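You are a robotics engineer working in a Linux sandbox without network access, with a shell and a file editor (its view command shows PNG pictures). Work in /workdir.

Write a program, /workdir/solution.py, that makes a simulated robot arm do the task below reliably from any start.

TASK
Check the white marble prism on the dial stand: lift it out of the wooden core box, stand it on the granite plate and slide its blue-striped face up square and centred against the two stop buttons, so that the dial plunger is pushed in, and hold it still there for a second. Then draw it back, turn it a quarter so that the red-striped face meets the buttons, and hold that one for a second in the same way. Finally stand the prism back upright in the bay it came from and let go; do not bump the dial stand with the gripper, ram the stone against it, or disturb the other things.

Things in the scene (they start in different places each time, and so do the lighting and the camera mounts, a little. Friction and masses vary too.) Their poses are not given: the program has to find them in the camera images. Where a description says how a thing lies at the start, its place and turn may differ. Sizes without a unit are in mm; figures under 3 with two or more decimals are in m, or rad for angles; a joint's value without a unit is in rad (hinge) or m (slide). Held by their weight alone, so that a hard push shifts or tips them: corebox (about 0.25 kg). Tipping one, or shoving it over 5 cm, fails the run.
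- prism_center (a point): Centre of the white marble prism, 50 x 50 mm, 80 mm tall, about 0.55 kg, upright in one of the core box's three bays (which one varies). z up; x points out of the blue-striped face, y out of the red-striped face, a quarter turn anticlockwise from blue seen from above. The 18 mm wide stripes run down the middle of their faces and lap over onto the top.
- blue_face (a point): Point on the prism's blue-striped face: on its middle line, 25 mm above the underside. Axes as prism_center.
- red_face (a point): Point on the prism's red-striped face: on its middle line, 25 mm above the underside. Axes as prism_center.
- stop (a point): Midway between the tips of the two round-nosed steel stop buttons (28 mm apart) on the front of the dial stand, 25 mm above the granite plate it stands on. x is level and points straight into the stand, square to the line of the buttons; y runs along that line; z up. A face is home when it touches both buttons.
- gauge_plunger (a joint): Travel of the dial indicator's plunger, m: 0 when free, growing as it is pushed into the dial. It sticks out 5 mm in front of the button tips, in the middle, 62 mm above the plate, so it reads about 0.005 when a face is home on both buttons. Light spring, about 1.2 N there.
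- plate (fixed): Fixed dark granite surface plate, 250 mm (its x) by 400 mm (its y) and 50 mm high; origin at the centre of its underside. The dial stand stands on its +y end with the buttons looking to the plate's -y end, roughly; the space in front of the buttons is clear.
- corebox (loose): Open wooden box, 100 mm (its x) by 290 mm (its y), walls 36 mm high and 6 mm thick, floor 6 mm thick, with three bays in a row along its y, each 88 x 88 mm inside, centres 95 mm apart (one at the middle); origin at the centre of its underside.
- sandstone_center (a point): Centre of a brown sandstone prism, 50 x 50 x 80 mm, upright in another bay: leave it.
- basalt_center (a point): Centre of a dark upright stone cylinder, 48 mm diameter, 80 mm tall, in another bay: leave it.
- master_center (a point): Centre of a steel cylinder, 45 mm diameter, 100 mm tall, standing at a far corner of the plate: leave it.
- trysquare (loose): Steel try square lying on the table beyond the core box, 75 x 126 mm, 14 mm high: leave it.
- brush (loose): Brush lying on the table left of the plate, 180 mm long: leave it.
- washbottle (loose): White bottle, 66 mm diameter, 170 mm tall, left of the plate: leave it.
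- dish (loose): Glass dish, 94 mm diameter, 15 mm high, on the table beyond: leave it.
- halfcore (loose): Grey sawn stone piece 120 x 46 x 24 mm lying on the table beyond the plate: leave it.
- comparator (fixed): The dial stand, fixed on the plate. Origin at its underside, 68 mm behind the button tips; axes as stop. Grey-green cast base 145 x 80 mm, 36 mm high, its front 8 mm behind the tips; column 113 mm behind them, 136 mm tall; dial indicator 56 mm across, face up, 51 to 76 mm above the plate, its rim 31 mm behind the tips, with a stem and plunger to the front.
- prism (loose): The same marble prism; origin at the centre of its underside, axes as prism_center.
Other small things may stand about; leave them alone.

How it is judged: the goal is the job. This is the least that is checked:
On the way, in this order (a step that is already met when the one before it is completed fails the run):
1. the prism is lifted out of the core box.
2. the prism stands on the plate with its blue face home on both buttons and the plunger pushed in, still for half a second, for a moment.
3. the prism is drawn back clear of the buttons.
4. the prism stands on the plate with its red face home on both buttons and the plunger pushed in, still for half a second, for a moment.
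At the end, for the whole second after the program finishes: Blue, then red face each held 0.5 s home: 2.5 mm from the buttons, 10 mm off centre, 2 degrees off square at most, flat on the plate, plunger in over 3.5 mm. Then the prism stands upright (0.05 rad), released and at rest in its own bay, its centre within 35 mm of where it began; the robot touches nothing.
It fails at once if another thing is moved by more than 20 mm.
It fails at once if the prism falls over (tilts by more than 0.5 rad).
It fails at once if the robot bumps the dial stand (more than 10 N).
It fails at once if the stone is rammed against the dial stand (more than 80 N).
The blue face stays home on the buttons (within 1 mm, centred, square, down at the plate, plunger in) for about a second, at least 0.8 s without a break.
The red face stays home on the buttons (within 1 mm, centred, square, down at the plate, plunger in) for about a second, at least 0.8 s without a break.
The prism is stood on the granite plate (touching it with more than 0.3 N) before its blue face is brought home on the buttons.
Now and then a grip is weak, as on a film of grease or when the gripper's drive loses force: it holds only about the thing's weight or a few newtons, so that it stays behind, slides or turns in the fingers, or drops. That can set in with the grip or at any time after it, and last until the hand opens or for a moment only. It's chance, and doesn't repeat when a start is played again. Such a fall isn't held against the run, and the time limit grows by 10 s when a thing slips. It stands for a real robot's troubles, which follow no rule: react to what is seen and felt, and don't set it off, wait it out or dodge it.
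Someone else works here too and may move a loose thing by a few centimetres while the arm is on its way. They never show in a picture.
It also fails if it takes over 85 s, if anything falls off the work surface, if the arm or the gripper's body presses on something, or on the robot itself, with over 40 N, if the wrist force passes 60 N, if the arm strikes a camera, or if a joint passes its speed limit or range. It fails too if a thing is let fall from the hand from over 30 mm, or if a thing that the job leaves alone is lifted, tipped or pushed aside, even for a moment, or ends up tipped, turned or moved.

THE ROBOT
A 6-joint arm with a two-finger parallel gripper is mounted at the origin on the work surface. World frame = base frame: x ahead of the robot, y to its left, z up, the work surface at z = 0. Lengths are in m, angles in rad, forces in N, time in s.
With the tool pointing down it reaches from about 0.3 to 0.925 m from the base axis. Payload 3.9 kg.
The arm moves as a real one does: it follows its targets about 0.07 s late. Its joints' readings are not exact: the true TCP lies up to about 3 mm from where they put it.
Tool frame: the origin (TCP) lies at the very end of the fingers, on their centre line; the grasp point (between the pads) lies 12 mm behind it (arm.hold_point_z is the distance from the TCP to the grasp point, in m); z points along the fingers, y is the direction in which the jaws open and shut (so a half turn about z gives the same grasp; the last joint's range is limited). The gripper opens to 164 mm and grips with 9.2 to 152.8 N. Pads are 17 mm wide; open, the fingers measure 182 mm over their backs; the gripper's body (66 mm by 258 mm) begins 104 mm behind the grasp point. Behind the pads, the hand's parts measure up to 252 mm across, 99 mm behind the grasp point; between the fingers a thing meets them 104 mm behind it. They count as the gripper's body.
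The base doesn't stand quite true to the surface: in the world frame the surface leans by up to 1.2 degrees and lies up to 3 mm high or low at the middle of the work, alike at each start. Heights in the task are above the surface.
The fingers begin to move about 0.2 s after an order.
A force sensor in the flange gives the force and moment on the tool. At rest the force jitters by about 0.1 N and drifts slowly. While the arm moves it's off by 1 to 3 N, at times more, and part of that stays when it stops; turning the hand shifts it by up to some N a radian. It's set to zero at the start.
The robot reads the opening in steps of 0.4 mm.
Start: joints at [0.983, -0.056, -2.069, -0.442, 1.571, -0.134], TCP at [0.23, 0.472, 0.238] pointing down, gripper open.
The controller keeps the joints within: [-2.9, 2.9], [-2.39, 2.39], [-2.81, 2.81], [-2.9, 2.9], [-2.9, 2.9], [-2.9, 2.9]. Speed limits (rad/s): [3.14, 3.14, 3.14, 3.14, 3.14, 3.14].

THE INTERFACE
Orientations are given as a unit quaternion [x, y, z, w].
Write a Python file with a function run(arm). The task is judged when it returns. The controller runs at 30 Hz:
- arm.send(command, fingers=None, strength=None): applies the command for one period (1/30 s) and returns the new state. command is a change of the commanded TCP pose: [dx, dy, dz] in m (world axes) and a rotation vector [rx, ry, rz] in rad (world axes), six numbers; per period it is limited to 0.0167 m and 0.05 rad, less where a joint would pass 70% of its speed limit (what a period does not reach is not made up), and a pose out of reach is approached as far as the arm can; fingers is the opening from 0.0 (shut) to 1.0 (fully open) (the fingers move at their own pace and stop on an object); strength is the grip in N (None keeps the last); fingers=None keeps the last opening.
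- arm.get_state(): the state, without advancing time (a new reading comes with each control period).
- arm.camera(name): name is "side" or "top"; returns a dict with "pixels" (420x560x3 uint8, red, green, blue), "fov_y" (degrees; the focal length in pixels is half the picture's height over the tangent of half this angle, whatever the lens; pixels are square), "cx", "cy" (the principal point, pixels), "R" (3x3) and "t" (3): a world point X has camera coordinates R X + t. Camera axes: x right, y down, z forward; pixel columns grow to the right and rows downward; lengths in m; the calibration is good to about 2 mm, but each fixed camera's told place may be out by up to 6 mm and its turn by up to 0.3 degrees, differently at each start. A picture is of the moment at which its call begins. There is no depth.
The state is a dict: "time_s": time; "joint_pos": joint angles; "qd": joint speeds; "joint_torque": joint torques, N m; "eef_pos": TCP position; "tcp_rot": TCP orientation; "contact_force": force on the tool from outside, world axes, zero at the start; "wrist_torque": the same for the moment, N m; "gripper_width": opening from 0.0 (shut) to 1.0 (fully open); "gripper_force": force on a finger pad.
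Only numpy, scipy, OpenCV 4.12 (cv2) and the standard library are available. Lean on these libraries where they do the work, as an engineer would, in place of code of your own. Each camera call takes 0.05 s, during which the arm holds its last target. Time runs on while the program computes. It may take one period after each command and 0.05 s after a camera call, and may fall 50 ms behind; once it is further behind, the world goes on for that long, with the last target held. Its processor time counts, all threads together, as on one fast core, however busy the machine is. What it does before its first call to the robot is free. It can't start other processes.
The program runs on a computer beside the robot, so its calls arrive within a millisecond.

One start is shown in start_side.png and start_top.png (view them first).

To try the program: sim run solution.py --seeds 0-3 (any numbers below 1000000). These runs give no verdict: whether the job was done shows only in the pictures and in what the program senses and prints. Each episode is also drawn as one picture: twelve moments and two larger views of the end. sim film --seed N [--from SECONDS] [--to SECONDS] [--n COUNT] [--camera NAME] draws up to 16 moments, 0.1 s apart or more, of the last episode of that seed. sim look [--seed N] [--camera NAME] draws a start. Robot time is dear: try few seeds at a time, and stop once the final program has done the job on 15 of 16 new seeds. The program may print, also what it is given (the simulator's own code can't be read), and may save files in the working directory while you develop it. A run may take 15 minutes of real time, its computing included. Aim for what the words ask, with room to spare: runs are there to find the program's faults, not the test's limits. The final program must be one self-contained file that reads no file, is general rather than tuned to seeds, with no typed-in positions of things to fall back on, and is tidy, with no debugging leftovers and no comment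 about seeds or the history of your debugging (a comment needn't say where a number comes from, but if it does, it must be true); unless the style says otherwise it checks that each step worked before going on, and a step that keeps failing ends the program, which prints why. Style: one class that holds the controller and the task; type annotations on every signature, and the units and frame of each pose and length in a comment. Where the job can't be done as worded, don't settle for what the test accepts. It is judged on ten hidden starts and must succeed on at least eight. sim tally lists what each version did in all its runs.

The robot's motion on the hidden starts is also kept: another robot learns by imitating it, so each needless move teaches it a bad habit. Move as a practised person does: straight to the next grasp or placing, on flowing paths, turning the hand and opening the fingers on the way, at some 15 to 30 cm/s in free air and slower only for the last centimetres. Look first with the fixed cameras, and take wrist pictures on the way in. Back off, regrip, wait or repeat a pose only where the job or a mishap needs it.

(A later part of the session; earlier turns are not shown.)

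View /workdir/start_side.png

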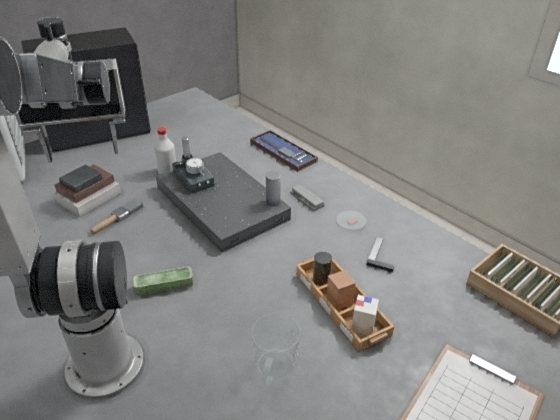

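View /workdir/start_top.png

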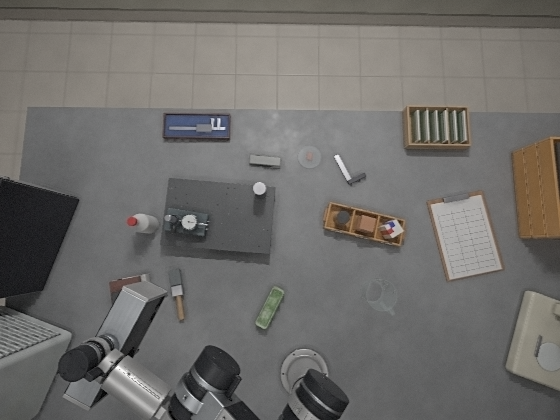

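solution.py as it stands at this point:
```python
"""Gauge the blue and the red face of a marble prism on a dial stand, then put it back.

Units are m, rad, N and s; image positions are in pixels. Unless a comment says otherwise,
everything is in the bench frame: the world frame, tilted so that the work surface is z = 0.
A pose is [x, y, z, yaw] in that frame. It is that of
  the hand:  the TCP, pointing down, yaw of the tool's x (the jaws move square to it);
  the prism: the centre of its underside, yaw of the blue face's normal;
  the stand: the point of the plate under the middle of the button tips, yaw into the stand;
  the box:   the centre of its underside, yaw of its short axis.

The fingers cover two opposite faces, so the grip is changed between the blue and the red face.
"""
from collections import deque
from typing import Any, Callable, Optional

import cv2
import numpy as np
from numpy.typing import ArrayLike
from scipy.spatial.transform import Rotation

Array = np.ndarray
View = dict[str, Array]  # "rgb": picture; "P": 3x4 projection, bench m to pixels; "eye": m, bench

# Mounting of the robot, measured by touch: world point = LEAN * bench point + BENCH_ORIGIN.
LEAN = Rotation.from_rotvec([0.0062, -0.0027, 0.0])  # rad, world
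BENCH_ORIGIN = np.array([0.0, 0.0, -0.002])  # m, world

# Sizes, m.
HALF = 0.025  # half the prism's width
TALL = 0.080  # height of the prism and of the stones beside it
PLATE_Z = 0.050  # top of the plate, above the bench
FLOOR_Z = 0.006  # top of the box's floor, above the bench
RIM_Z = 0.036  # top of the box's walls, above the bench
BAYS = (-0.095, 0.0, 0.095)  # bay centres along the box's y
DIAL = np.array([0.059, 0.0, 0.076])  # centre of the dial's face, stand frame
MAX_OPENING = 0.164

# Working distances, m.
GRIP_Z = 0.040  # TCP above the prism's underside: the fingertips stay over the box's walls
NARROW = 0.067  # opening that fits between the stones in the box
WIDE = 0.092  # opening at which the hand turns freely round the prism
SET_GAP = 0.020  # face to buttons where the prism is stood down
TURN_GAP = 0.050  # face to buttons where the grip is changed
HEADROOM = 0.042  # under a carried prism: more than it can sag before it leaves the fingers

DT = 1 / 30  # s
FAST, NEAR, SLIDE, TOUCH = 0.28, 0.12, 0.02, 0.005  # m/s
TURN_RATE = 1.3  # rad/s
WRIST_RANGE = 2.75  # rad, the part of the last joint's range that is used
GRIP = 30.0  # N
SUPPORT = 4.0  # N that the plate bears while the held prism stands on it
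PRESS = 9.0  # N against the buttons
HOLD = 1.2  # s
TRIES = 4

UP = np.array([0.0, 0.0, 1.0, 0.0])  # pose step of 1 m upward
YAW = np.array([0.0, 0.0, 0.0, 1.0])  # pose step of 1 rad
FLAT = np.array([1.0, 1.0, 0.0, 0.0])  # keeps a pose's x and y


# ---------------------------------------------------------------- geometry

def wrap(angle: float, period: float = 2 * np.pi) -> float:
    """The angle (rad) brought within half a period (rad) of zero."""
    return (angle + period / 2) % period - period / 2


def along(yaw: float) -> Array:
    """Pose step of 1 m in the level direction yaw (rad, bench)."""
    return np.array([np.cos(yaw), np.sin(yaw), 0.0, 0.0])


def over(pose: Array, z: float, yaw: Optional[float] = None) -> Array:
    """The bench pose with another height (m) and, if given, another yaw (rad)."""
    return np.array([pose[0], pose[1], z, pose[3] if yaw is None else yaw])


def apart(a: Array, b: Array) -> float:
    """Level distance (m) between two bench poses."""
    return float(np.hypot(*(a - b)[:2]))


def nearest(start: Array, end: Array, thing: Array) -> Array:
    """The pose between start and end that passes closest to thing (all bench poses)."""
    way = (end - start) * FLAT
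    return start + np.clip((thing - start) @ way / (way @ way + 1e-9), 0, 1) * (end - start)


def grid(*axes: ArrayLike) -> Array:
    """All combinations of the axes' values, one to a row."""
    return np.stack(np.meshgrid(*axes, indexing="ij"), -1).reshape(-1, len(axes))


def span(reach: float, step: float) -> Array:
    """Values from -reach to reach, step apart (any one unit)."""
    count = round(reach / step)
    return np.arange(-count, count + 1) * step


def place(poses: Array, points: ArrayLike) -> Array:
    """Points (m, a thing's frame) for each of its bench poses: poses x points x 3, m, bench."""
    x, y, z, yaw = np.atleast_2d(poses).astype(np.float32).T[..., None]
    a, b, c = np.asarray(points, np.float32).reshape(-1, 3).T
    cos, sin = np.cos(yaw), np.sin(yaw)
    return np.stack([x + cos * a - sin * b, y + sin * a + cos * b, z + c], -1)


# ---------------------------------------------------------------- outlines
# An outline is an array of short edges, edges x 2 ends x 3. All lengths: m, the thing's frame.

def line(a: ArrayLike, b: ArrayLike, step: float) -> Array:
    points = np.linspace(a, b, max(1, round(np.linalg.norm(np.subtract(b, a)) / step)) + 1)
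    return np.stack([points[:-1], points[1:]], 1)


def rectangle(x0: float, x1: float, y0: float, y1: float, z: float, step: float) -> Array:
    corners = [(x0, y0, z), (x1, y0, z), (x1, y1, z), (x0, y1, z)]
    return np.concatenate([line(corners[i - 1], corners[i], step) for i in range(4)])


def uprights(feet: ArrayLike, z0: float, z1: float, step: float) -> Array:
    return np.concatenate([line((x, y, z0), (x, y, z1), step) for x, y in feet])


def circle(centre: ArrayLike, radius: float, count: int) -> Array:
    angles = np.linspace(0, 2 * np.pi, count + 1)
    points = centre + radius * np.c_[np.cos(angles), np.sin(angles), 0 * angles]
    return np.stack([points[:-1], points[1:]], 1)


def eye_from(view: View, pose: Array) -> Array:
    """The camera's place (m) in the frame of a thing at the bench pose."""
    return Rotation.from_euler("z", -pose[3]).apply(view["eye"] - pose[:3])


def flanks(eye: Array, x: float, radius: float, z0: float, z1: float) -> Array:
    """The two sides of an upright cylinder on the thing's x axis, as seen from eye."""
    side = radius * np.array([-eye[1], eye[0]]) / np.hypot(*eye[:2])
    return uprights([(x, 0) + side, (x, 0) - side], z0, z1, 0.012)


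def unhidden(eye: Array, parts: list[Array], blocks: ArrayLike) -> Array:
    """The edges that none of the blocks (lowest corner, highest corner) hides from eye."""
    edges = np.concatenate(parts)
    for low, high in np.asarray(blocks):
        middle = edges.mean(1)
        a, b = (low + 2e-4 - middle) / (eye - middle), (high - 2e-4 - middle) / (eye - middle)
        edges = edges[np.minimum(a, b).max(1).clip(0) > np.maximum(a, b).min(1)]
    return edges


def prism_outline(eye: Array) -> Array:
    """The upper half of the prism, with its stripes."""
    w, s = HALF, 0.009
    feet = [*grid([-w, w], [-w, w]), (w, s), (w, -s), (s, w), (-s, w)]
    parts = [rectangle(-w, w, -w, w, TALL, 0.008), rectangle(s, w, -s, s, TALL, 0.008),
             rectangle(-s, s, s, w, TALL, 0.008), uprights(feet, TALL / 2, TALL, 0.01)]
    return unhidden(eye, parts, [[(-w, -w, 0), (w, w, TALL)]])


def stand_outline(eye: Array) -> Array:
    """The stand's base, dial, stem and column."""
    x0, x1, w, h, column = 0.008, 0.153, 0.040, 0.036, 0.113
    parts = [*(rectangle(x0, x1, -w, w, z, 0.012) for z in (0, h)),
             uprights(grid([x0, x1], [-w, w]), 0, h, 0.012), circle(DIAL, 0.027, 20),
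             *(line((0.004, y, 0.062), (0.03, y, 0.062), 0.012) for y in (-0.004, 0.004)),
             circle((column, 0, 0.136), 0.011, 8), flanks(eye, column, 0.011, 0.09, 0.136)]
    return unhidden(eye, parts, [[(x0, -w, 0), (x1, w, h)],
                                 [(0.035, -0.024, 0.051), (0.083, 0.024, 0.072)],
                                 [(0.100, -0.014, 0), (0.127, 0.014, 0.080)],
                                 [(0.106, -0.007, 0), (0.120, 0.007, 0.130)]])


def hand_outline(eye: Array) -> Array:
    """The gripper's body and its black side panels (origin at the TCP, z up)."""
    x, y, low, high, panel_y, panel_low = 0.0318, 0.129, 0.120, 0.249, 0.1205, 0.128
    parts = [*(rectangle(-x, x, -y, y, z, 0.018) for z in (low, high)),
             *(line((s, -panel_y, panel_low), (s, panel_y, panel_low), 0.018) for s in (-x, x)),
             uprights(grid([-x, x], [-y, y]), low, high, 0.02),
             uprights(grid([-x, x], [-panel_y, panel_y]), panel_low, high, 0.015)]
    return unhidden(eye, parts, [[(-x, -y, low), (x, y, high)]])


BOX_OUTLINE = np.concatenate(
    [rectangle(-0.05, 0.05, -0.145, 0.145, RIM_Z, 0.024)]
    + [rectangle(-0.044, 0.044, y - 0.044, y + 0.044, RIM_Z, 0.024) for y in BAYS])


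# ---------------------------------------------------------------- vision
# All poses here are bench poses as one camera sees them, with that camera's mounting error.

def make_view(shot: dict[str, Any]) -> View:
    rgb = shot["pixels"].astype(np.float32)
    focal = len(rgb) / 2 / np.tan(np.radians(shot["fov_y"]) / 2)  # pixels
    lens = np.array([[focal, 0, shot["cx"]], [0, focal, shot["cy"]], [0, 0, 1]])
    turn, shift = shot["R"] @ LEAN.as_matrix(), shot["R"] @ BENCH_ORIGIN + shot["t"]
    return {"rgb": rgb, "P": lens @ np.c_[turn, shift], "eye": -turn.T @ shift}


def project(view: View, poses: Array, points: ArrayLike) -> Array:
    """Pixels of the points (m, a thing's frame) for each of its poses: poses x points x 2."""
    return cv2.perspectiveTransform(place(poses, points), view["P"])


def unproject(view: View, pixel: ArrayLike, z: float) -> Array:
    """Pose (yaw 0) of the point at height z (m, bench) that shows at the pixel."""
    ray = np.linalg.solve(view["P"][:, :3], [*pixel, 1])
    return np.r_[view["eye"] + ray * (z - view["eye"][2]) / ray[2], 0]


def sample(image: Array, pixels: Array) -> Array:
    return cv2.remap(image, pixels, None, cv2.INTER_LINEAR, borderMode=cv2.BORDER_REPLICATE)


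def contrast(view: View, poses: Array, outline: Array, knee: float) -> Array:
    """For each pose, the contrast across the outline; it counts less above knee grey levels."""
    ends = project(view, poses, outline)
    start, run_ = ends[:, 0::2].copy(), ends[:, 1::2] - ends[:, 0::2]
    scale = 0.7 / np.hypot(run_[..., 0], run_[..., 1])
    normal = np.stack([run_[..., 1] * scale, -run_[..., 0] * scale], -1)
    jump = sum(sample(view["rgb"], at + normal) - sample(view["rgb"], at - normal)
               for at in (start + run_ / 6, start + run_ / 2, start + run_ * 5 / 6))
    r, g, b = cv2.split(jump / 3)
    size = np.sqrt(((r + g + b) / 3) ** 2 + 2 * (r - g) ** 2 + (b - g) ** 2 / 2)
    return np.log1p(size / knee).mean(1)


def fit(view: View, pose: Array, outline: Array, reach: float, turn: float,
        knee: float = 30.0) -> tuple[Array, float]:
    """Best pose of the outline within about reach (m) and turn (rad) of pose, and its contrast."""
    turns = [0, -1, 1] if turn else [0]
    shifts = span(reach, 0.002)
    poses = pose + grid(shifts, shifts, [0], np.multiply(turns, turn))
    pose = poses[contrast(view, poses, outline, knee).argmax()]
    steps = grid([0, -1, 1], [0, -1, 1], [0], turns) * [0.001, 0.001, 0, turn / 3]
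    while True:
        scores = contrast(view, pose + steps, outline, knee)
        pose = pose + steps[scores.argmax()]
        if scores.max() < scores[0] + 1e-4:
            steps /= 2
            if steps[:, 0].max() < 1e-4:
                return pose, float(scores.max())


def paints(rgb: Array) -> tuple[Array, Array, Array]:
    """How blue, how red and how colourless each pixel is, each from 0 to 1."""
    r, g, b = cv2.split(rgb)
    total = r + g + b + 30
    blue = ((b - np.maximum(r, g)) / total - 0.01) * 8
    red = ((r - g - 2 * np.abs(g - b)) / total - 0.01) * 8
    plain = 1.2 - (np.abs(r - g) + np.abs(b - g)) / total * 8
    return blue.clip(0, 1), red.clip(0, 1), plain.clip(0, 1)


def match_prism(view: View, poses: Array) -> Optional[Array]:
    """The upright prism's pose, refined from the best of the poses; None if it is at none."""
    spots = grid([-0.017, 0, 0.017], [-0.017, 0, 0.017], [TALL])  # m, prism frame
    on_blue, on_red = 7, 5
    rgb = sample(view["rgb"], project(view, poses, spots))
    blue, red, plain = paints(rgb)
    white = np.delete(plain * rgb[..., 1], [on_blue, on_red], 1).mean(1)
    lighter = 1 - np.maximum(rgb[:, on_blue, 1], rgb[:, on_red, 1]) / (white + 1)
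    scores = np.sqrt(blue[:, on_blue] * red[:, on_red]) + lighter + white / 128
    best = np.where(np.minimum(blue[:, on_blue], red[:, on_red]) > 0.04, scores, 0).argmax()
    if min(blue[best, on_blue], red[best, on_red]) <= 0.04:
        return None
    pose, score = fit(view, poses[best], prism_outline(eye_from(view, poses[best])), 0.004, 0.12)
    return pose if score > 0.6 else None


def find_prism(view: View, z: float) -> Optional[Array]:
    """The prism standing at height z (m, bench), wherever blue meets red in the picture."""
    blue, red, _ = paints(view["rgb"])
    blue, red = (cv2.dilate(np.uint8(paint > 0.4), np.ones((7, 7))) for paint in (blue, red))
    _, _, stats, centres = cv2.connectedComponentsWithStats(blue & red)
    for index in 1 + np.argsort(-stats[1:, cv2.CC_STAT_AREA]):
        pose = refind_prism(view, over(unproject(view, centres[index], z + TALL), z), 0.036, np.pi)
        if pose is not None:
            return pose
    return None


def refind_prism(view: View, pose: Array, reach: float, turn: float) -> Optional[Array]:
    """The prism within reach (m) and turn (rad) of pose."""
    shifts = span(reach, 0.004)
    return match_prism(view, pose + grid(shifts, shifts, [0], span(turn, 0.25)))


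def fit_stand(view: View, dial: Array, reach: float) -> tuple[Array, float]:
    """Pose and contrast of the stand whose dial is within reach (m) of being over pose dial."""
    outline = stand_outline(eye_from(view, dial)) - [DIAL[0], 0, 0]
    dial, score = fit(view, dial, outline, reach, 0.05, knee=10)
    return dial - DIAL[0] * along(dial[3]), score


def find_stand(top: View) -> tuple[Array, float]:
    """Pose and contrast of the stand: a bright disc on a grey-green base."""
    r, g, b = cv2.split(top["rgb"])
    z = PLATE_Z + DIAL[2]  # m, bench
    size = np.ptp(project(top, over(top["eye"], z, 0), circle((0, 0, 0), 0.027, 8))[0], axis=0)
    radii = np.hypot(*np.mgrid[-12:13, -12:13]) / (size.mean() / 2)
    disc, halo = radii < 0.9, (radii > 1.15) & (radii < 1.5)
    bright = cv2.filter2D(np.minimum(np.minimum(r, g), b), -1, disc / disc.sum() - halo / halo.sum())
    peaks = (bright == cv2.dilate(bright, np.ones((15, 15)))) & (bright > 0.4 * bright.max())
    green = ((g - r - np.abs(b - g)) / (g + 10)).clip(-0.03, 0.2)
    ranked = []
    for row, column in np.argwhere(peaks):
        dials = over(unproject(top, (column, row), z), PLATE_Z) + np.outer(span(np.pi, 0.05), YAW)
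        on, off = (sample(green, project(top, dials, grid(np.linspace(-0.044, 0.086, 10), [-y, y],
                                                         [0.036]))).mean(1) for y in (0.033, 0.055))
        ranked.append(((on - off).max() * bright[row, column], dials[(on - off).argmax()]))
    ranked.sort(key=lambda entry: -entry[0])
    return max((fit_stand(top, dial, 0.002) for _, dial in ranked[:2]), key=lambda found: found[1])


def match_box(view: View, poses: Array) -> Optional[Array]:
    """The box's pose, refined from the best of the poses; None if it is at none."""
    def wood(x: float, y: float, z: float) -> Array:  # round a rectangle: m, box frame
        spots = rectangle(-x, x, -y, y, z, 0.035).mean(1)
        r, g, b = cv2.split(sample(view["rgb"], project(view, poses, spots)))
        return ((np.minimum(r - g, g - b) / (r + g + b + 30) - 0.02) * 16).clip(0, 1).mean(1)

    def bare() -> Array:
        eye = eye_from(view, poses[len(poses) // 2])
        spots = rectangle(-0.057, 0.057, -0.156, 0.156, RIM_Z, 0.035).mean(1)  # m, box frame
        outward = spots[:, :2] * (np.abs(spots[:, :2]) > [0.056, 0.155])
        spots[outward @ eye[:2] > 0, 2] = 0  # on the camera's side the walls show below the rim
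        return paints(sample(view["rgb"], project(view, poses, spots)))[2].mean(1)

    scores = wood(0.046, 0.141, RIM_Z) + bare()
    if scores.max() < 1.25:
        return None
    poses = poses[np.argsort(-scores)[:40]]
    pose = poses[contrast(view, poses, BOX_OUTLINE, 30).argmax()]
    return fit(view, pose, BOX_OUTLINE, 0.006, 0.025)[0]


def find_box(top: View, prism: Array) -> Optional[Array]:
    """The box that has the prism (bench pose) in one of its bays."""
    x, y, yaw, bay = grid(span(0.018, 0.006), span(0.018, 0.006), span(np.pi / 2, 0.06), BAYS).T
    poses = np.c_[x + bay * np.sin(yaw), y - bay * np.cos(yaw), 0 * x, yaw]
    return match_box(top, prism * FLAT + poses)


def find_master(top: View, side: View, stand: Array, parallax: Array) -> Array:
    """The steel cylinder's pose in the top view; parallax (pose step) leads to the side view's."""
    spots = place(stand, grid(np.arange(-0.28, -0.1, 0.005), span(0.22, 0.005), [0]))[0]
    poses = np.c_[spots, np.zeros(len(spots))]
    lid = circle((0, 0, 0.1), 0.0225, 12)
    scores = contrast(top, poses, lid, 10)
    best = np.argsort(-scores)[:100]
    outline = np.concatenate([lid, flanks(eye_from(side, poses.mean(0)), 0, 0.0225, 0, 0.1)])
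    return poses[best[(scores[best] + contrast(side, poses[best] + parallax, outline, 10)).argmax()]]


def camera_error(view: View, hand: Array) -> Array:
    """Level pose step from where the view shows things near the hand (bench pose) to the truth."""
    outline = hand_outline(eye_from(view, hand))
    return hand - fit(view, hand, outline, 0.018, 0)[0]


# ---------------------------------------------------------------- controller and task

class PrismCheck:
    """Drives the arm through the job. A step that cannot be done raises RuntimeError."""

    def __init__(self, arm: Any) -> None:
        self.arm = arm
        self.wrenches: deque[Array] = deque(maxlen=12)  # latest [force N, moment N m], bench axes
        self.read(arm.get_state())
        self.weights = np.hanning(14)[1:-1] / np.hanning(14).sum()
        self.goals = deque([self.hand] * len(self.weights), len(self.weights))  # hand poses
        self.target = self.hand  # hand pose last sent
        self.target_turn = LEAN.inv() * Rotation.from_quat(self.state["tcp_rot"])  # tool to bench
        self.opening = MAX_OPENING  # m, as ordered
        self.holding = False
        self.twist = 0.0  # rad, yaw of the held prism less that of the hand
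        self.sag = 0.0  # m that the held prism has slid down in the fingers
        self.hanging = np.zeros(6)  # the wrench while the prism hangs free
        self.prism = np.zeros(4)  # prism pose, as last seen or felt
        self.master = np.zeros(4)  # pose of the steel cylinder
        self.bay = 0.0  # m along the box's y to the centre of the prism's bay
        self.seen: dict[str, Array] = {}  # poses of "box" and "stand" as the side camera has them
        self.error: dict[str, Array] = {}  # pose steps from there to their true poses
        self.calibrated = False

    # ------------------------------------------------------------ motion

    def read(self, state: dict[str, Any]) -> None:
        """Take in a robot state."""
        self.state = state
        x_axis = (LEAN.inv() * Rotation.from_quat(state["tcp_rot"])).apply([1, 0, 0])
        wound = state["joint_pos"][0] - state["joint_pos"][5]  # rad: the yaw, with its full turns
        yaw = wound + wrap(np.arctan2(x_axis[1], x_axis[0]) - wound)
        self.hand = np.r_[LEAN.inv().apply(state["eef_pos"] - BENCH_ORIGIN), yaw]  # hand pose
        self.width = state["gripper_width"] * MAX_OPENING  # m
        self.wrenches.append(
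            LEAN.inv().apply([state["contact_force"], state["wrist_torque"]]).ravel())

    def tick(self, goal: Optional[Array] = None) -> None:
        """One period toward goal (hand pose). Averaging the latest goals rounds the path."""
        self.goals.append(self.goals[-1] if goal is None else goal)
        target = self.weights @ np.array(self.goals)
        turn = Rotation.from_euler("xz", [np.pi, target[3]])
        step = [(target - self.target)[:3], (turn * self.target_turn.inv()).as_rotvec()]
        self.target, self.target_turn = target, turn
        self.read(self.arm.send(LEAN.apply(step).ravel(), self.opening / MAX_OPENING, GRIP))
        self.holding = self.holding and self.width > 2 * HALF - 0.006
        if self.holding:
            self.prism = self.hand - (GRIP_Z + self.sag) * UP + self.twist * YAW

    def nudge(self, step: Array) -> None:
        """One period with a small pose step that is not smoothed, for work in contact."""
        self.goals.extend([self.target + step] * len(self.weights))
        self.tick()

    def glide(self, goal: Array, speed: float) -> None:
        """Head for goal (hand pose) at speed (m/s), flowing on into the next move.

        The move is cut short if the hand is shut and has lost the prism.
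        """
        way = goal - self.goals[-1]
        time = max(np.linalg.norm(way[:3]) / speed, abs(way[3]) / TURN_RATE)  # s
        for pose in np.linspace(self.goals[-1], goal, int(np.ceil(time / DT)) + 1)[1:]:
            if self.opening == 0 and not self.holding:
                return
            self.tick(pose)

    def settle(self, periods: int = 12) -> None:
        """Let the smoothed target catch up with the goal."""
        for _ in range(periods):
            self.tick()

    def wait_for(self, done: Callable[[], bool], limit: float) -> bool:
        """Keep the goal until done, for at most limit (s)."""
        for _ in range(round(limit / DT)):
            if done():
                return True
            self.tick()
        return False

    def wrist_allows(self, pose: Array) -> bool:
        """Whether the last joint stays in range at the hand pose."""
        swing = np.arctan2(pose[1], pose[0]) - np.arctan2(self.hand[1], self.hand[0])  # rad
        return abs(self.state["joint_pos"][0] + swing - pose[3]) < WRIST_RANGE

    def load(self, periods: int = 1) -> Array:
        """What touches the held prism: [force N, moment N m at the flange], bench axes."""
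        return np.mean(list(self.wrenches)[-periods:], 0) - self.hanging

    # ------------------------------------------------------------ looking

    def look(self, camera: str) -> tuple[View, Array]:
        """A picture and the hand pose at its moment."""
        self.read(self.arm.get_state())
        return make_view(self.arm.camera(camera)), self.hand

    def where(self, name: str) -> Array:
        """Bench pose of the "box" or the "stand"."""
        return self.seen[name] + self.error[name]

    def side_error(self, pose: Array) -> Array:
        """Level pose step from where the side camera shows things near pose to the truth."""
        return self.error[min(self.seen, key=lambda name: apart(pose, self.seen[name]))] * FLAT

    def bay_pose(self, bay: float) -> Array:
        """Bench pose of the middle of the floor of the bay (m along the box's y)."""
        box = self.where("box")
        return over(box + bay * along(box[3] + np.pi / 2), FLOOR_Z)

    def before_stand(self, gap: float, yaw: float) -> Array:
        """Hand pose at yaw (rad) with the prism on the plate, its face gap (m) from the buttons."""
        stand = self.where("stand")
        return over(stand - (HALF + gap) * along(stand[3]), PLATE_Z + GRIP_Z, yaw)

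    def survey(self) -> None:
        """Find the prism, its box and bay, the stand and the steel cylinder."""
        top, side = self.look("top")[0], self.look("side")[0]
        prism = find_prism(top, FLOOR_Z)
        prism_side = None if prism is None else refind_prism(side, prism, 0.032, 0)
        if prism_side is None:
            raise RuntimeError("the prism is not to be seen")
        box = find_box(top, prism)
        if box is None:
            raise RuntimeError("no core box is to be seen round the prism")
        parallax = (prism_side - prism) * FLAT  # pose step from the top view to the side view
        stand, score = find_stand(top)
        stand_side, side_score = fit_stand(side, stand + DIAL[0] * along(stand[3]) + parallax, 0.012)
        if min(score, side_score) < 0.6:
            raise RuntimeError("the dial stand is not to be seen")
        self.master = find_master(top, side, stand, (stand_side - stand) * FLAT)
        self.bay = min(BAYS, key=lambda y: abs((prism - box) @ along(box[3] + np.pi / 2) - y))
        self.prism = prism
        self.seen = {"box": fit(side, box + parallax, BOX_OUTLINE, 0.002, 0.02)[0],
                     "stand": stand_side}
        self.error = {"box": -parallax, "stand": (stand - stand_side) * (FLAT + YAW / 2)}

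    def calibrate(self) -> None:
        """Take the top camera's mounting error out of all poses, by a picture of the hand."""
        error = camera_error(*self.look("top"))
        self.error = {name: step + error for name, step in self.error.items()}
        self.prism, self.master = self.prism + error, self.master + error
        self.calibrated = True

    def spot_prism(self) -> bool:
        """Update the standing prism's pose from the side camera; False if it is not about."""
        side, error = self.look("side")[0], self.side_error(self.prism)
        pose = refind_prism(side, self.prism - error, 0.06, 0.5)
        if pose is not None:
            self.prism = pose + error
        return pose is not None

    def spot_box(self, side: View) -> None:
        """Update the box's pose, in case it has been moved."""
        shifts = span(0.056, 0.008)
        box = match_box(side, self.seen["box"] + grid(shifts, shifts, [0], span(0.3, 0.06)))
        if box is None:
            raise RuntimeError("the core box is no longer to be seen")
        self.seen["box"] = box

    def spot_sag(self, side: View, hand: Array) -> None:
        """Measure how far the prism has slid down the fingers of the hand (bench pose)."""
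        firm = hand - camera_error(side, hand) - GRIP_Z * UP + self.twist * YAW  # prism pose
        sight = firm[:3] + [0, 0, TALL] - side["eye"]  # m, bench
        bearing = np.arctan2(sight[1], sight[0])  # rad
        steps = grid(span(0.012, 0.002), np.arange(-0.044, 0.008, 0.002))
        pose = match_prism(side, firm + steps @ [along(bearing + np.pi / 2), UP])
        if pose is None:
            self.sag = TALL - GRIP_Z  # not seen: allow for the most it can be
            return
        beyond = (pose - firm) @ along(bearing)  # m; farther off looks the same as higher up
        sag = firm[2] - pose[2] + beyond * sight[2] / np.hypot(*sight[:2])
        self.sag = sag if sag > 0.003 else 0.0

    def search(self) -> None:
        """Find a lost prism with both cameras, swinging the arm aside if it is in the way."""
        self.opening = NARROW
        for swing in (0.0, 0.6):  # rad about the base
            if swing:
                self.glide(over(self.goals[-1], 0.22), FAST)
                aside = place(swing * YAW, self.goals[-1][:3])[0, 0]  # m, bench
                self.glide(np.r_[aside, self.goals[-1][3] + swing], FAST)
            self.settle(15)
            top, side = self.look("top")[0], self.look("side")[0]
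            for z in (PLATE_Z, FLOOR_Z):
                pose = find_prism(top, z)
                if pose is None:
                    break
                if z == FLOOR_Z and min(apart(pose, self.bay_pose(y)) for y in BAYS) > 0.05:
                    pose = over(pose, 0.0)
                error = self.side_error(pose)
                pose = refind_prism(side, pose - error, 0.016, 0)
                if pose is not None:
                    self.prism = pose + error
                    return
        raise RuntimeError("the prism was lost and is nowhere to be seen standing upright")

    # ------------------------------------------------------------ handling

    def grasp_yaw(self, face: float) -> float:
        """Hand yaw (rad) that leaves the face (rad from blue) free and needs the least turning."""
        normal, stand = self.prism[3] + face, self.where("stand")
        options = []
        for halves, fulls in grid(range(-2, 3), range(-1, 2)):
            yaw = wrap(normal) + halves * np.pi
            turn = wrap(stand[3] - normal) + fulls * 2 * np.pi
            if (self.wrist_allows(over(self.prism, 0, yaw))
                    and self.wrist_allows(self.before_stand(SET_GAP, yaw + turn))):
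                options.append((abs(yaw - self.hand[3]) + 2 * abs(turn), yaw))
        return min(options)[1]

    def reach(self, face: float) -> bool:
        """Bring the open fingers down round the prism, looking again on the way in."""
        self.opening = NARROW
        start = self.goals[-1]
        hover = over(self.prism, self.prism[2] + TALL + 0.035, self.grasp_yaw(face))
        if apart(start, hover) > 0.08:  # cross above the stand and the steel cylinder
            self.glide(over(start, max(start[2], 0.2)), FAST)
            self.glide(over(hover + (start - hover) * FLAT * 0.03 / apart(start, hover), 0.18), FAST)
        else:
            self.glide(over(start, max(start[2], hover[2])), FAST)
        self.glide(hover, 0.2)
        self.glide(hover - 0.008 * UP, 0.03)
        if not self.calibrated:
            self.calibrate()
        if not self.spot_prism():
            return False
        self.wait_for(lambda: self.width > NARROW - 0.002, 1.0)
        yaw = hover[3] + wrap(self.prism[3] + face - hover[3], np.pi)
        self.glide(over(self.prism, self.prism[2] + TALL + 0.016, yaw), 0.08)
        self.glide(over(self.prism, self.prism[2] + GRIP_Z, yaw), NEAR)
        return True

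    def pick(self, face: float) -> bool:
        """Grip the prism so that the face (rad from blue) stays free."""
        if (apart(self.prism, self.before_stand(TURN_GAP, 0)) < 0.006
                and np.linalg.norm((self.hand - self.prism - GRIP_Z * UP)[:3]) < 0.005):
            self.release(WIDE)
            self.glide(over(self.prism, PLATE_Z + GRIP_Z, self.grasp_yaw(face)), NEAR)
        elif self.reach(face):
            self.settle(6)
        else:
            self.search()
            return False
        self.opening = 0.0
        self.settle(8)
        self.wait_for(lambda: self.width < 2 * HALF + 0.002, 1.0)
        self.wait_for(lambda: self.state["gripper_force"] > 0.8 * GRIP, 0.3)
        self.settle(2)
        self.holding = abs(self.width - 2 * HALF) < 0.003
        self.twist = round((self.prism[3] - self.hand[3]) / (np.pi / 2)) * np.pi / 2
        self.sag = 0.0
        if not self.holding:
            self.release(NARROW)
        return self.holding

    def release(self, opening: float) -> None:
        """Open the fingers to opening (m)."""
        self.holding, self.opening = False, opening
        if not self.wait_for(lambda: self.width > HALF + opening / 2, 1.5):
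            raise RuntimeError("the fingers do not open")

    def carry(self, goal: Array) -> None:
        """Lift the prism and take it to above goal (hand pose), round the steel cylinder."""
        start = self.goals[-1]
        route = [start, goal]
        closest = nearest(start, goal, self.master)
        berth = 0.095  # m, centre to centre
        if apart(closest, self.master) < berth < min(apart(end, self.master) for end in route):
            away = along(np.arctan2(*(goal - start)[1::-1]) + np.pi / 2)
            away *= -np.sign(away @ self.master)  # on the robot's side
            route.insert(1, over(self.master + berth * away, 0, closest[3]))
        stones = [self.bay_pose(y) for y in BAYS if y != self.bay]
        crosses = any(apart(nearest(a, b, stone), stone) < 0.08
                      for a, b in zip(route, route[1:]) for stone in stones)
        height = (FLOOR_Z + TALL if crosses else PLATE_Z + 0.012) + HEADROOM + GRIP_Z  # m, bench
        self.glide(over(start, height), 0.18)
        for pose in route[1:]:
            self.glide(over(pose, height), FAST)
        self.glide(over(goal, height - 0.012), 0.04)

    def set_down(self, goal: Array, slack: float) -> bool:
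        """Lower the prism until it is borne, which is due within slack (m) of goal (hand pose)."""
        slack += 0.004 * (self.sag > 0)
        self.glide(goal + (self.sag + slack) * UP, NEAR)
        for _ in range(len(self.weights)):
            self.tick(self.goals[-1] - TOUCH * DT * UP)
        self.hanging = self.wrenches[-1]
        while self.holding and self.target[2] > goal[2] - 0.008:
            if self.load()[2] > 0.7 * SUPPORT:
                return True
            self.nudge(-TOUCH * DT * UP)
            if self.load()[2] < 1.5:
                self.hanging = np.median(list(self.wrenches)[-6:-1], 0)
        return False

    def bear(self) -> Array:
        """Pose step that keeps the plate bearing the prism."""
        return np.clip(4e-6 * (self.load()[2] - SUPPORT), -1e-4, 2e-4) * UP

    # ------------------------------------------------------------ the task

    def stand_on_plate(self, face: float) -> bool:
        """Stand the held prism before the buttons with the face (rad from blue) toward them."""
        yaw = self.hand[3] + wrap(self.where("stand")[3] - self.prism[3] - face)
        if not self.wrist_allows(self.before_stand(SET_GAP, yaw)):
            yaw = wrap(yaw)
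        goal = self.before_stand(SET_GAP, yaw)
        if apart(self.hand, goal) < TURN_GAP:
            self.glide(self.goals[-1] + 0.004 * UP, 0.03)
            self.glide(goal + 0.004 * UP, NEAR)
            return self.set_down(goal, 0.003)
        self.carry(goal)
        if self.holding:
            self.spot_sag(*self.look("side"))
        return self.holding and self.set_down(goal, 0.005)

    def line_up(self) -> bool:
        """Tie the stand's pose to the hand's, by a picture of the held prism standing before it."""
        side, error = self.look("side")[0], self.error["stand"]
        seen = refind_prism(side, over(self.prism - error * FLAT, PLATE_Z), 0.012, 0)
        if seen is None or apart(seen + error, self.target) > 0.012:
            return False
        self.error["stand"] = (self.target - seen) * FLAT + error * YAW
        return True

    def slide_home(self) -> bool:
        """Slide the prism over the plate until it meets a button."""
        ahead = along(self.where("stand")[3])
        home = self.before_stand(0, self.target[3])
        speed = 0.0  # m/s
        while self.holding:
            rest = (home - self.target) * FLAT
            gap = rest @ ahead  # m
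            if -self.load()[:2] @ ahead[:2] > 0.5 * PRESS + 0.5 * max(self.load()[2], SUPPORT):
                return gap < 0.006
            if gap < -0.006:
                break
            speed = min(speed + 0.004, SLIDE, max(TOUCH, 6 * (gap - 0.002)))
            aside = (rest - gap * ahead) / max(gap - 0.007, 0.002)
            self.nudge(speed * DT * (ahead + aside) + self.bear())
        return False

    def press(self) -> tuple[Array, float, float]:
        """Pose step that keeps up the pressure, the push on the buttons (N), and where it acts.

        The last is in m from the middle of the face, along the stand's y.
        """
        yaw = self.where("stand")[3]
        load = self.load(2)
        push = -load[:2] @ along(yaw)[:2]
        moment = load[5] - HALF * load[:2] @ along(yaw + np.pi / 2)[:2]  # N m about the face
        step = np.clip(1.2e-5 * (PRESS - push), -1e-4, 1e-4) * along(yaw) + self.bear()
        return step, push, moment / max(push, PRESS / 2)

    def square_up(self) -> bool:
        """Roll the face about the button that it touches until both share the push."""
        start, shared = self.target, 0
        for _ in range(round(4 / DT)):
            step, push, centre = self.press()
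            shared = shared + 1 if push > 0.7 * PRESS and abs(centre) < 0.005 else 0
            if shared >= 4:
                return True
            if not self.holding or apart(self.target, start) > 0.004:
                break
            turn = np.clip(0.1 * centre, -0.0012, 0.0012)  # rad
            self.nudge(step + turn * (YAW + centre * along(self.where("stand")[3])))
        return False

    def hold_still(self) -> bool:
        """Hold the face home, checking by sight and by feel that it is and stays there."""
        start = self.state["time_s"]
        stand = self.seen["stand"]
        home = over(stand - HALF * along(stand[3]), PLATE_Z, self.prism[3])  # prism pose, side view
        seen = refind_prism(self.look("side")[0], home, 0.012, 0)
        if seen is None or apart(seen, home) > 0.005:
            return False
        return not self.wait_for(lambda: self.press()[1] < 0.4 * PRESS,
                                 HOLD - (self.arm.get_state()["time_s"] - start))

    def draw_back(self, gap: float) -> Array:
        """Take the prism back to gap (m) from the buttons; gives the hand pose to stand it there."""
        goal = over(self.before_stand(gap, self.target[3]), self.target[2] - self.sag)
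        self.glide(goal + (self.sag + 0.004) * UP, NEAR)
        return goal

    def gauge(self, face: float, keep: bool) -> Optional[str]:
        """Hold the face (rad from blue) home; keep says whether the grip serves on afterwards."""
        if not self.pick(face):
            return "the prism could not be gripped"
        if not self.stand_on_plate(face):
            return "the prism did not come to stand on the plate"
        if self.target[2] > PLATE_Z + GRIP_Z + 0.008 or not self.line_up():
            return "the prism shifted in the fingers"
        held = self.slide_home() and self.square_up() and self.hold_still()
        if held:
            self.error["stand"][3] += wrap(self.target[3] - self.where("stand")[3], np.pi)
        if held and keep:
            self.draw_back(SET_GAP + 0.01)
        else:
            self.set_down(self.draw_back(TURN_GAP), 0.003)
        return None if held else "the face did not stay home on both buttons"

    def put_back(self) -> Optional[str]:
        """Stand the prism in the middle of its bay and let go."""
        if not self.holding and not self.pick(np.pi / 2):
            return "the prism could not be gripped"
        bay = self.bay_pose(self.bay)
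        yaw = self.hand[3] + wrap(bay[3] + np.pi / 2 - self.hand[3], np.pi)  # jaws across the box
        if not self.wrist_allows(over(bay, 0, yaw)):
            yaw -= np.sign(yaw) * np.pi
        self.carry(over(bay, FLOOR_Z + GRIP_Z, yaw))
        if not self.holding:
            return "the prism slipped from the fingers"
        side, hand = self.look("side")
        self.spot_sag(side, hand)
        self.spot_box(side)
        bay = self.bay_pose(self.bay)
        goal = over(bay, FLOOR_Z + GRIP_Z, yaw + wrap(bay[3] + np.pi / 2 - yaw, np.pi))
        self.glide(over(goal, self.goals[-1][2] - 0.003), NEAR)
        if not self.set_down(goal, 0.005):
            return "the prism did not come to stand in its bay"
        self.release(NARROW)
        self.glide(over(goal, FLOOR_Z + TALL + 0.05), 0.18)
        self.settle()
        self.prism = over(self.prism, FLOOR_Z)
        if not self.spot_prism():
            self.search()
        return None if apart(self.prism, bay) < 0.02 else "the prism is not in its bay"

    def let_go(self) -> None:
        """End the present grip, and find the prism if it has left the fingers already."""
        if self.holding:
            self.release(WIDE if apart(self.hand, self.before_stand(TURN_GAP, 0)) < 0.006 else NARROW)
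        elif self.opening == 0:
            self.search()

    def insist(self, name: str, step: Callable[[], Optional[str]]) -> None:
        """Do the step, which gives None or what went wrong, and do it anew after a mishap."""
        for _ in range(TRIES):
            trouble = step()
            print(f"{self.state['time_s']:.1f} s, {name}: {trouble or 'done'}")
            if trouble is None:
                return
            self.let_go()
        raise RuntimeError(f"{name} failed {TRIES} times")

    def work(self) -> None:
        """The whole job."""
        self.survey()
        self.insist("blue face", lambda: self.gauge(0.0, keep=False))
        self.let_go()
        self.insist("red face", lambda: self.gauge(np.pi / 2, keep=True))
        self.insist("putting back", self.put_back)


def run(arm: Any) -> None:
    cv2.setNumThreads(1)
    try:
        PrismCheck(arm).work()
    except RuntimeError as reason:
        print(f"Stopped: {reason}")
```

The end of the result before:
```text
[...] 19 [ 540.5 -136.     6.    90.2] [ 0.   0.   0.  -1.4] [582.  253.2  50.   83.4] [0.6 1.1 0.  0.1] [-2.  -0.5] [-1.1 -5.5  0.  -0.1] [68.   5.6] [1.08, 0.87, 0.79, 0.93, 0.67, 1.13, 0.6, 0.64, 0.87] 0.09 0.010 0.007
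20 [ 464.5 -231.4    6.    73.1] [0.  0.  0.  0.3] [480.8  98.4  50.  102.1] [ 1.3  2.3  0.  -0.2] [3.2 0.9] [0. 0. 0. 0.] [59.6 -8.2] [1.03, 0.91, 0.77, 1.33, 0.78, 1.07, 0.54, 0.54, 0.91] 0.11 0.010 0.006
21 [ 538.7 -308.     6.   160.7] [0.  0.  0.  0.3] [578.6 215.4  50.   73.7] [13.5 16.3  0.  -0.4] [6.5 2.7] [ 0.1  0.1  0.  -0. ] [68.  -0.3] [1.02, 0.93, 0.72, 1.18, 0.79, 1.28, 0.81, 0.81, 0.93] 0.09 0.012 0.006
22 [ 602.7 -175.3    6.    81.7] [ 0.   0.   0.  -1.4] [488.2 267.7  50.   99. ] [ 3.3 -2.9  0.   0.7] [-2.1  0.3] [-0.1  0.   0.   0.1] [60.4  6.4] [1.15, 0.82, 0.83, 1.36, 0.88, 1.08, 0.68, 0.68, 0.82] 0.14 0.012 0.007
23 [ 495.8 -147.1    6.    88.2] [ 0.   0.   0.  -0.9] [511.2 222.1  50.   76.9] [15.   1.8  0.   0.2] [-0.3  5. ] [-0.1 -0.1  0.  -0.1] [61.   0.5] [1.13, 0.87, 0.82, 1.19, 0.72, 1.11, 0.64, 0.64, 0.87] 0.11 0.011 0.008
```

```bash
cd /workdir; sed -i 's/BOX_OUTLINE, 0.002, 0.02)/BOX_OUTLINE, 0.008, 0.02)/' solution.py
cat > wrap.txt <<'E'

import pickle, sys
np.set_printoptions(precision=1,suppress=True,linewidth=200)
_U=np.array([1e3,1e3,1e3,57.3]); _run=run
def run(arm):
    log=[];pics=[];tag=[''];ev=[];G={}
    class P:
        get_state=lambda _:arm.get_state()
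        def camera(_,n):
            s=arm.get_state(); c=arm.camera(n); pics.append((n,tag[-1],s,c)); return c
        def send(_,*a):
            s=arm.send(*a); p=G['p']; log.append((tag[-1],p.target.copy(),p.hanging.copy(),s)); return s
    def w(n):
        f=getattr(PrismCheck,n)
        def g(self,*a,**k):
            G['p']=self; tag.append(n); p0=self.prism.copy(); e0={k:v.copy() for k,v in self.error.items()}; b0=self.seen.get('box'); t0=self.target.copy()
            r=f(self,*a,**k); tag.pop(); x=''
            if n in('calibrate','spot_prism','search'): x=f'{self.prism*_U} d {(self.prism-p0)*_U}'
            if n=='line_up': x=(self.error['stand']-e0['stand'])*_U
            if n=='spot_box': x=(self.seen['box']-b0)*_U
            if n=='spot_sag': x=round(self.sag*1e3,1)
            if n=='set_down': x=self.hand*_U
            if n=='pick': x=f"w {self.width*1e3:.1f} F {self.state['gripper_force']:.1f}"
            if n in('slide_home','square_up'):
                st=self.where('stand'); x=f"gap {(self.before_stand(0,0)-self.target)@along(st[3])*1e3:.1f} yaw {np.degrees(wrap(self.target[3]-st[3],np.pi)):.2f}"
            if n=='hold_still': x=np.array(self.press()[1:])*[1,1e3]
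            ev.append(f"{self.state['time_s']:.1f} {n} {r if isinstance(r,(bool,np.bool_)) else ''} {x}"); return r
        setattr(PrismCheck,n,g)
    if not hasattr(PrismCheck,'_w'):
        for n in 'survey calibrate spot_prism spot_box spot_sag search pick carry set_down line_up slide_home square_up hold_still'.split(): w(n)
    try: _run(P())
    finally:
        k=int(abs(pics[0][3]['t'][0])*1e7); print('KEY',k); pickle.dump((log,pics,ev),open(f'd/k{k}.pkl','wb'))
E
cat > go.sh <<'E'
cat solution.py wrap.txt > dev.py; sim run dev.py --seeds $1 > out.txt
python3 - <<'P'
import re,os,pickle
for l in open('out.txt'):
    m=re.match(r'seed (\d+):',l)
    if m: s=m[1]
    if 'KEY' in l:
        os.rename(f'd/k{l.split()[1]}.pkl',f'd/r{s}.pkl'); print('      ',' | '.join(re.sub(' +',' ',e) for e in pickle.load(open(f'd/r{s}.pkl','rb'))[2]))
    else: print(l,end='')
P
E
cat > pl.py <<'E'
import pickle,sys,numpy as np,cv2
log,pics,ev=pickle.load(open(f'd/r{sys.argv[1]}.pkl','rb'))
t=np.array([l[3]['time_s'] for l in log]); a,b=(map(float,sys.argv[2:4]) if len(sys.argv)>2 else (0,t[-1]))
L=[l for l,x in zip(log,t) if a<=x<=b]; t=t[(t>=a)&(t<=b)]; g=lambda k:np.array([l[3][k] for l in L])
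v=np.linalg.norm(np.gradient(g('eef_pos'),t,axis=0),axis=1)
P=[('F',g('contact_force')),('Mxy',g('wrist_torque')[:,:2]),('Mz',g('wrist_torque')[:,2:]),('grip F,w',np.c_[g('gripper_force'),np.minimum(g('gripper_width')*164,100)]),('z,v',np.c_[g('eef_pos')[:,2],v]*1e3)]
W,H=1800,280; im=np.full((H*len(P),W,3),255,'u1'); X=(t-a)/(b-a)*(W-60)+55
for i,(n,y) in enumerate(P):
    lo,hi=y.min(),y.max(); Y=lambda y:H*i+H-15-(y-lo)/(hi-lo)*(H-30)
    for q in np.linspace(lo,hi,6): cv2.line(im,(55,int(Y(q))),(W,int(Y(q))),(225,)*3); cv2.putText(im,f'{q:.2f}',(0,int(Y(q))),0,.4,(0,0,0))
    for j,c in enumerate(y.T): cv2.polylines(im,[np.c_[X,Y(c)].astype('i4')],False,[(0,0,220),(0,150,0),(220,0,0)][j],1,16)
    cv2.putText(im,n,(70,H*i+40),0,.6,(0,0,0))
for s in range(int(a)+1,int(b)+1): cv2.putText(im,str(s),(int((s-a)/(b-a)*(W-60)+50),H*len(P)-2),0,.45,(0,0,0))
for i in range(1,len(L)):
    if L[i][0]!=L[i-1][0]: cv2.line(im,(int(X[i]),0),(int(X[i]),H*len(P)),(190,)*3); cv2.putText(im,L[i][0][:6],(int(X[i]),12),0,.4,(0,0,0))
cv2.imwrite('P.png',im)
E
bash go.sh 0; python3 pl.py 0
```

View /workdir/P.png

```text
seed 0: ran (43.75 s, 0.05 s of it while the program computed)
  peaks (forces smoothed over 0.04 s; joint_speed as a share of its limit): {'wrist_N': 11.46, 'joint_speed': 0.42}
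  printed:
    16.8 s, blue face: done
    27.1 s, red face: done
    42.4 s, putting back: done
       0.1 survey  | 3.4 calibrate [ 401.4 -264.6 6. 78.2] d [-5.2 0.2 0. 0. ] | 3.4 spot_prism True [ 401.4 -264.6 6. 77.4] d [ 0. 0. 0. -0.9] | 4.8 pick True w 49.9 F 30.0 | 7.3 carry  | 7.3 spot_sag 6.0 | 11.0 set_down True [655.4 77.5 90.7 86.3] | 11.0 line_up True [-0.9 -2.7 0. 0. ] | 13.2 slide_home True gap -3.5 yaw -0.02 | 13.3 square_up True gap -3.5 yaw -0.05 | 14.5 hold_still True [8.4 1.3] | 16.8 set_down True [652.8 44.9 90.7 86.3] | 19.0 spot_prism True [658. 49.6 44.7 87.5] d [5.1 4.7 0. 1.1] | 20.3 pick True w 49.9 F 30.0 | 23.7 set_down True [654.8 74.9 85.2 -93.7] | 23.7 line_up True [-1. -8.2 0. 0. ] | 25.6 slide_home True gap -3.2 yaw 0.01 | 25.7 square_up True gap -3.2 yaw 0.05 | 26.9 hold_still True [8.8 1.9] | 29.4 carry  | 29.4 spot_sag 40.0 | 29.4 spot_box [-0.2 -0.4 0. 0.1] | 41.2 set_down True [ 405.2 -266.5 41. -79.1] | 42.4 spot_prism True [ 403.6 -258.2 6. 10.3] d [-1.6 8.2 0. -0.6]
seed 0 drawn, picture: /workdir/pics/film_26_0.png
1 run
```

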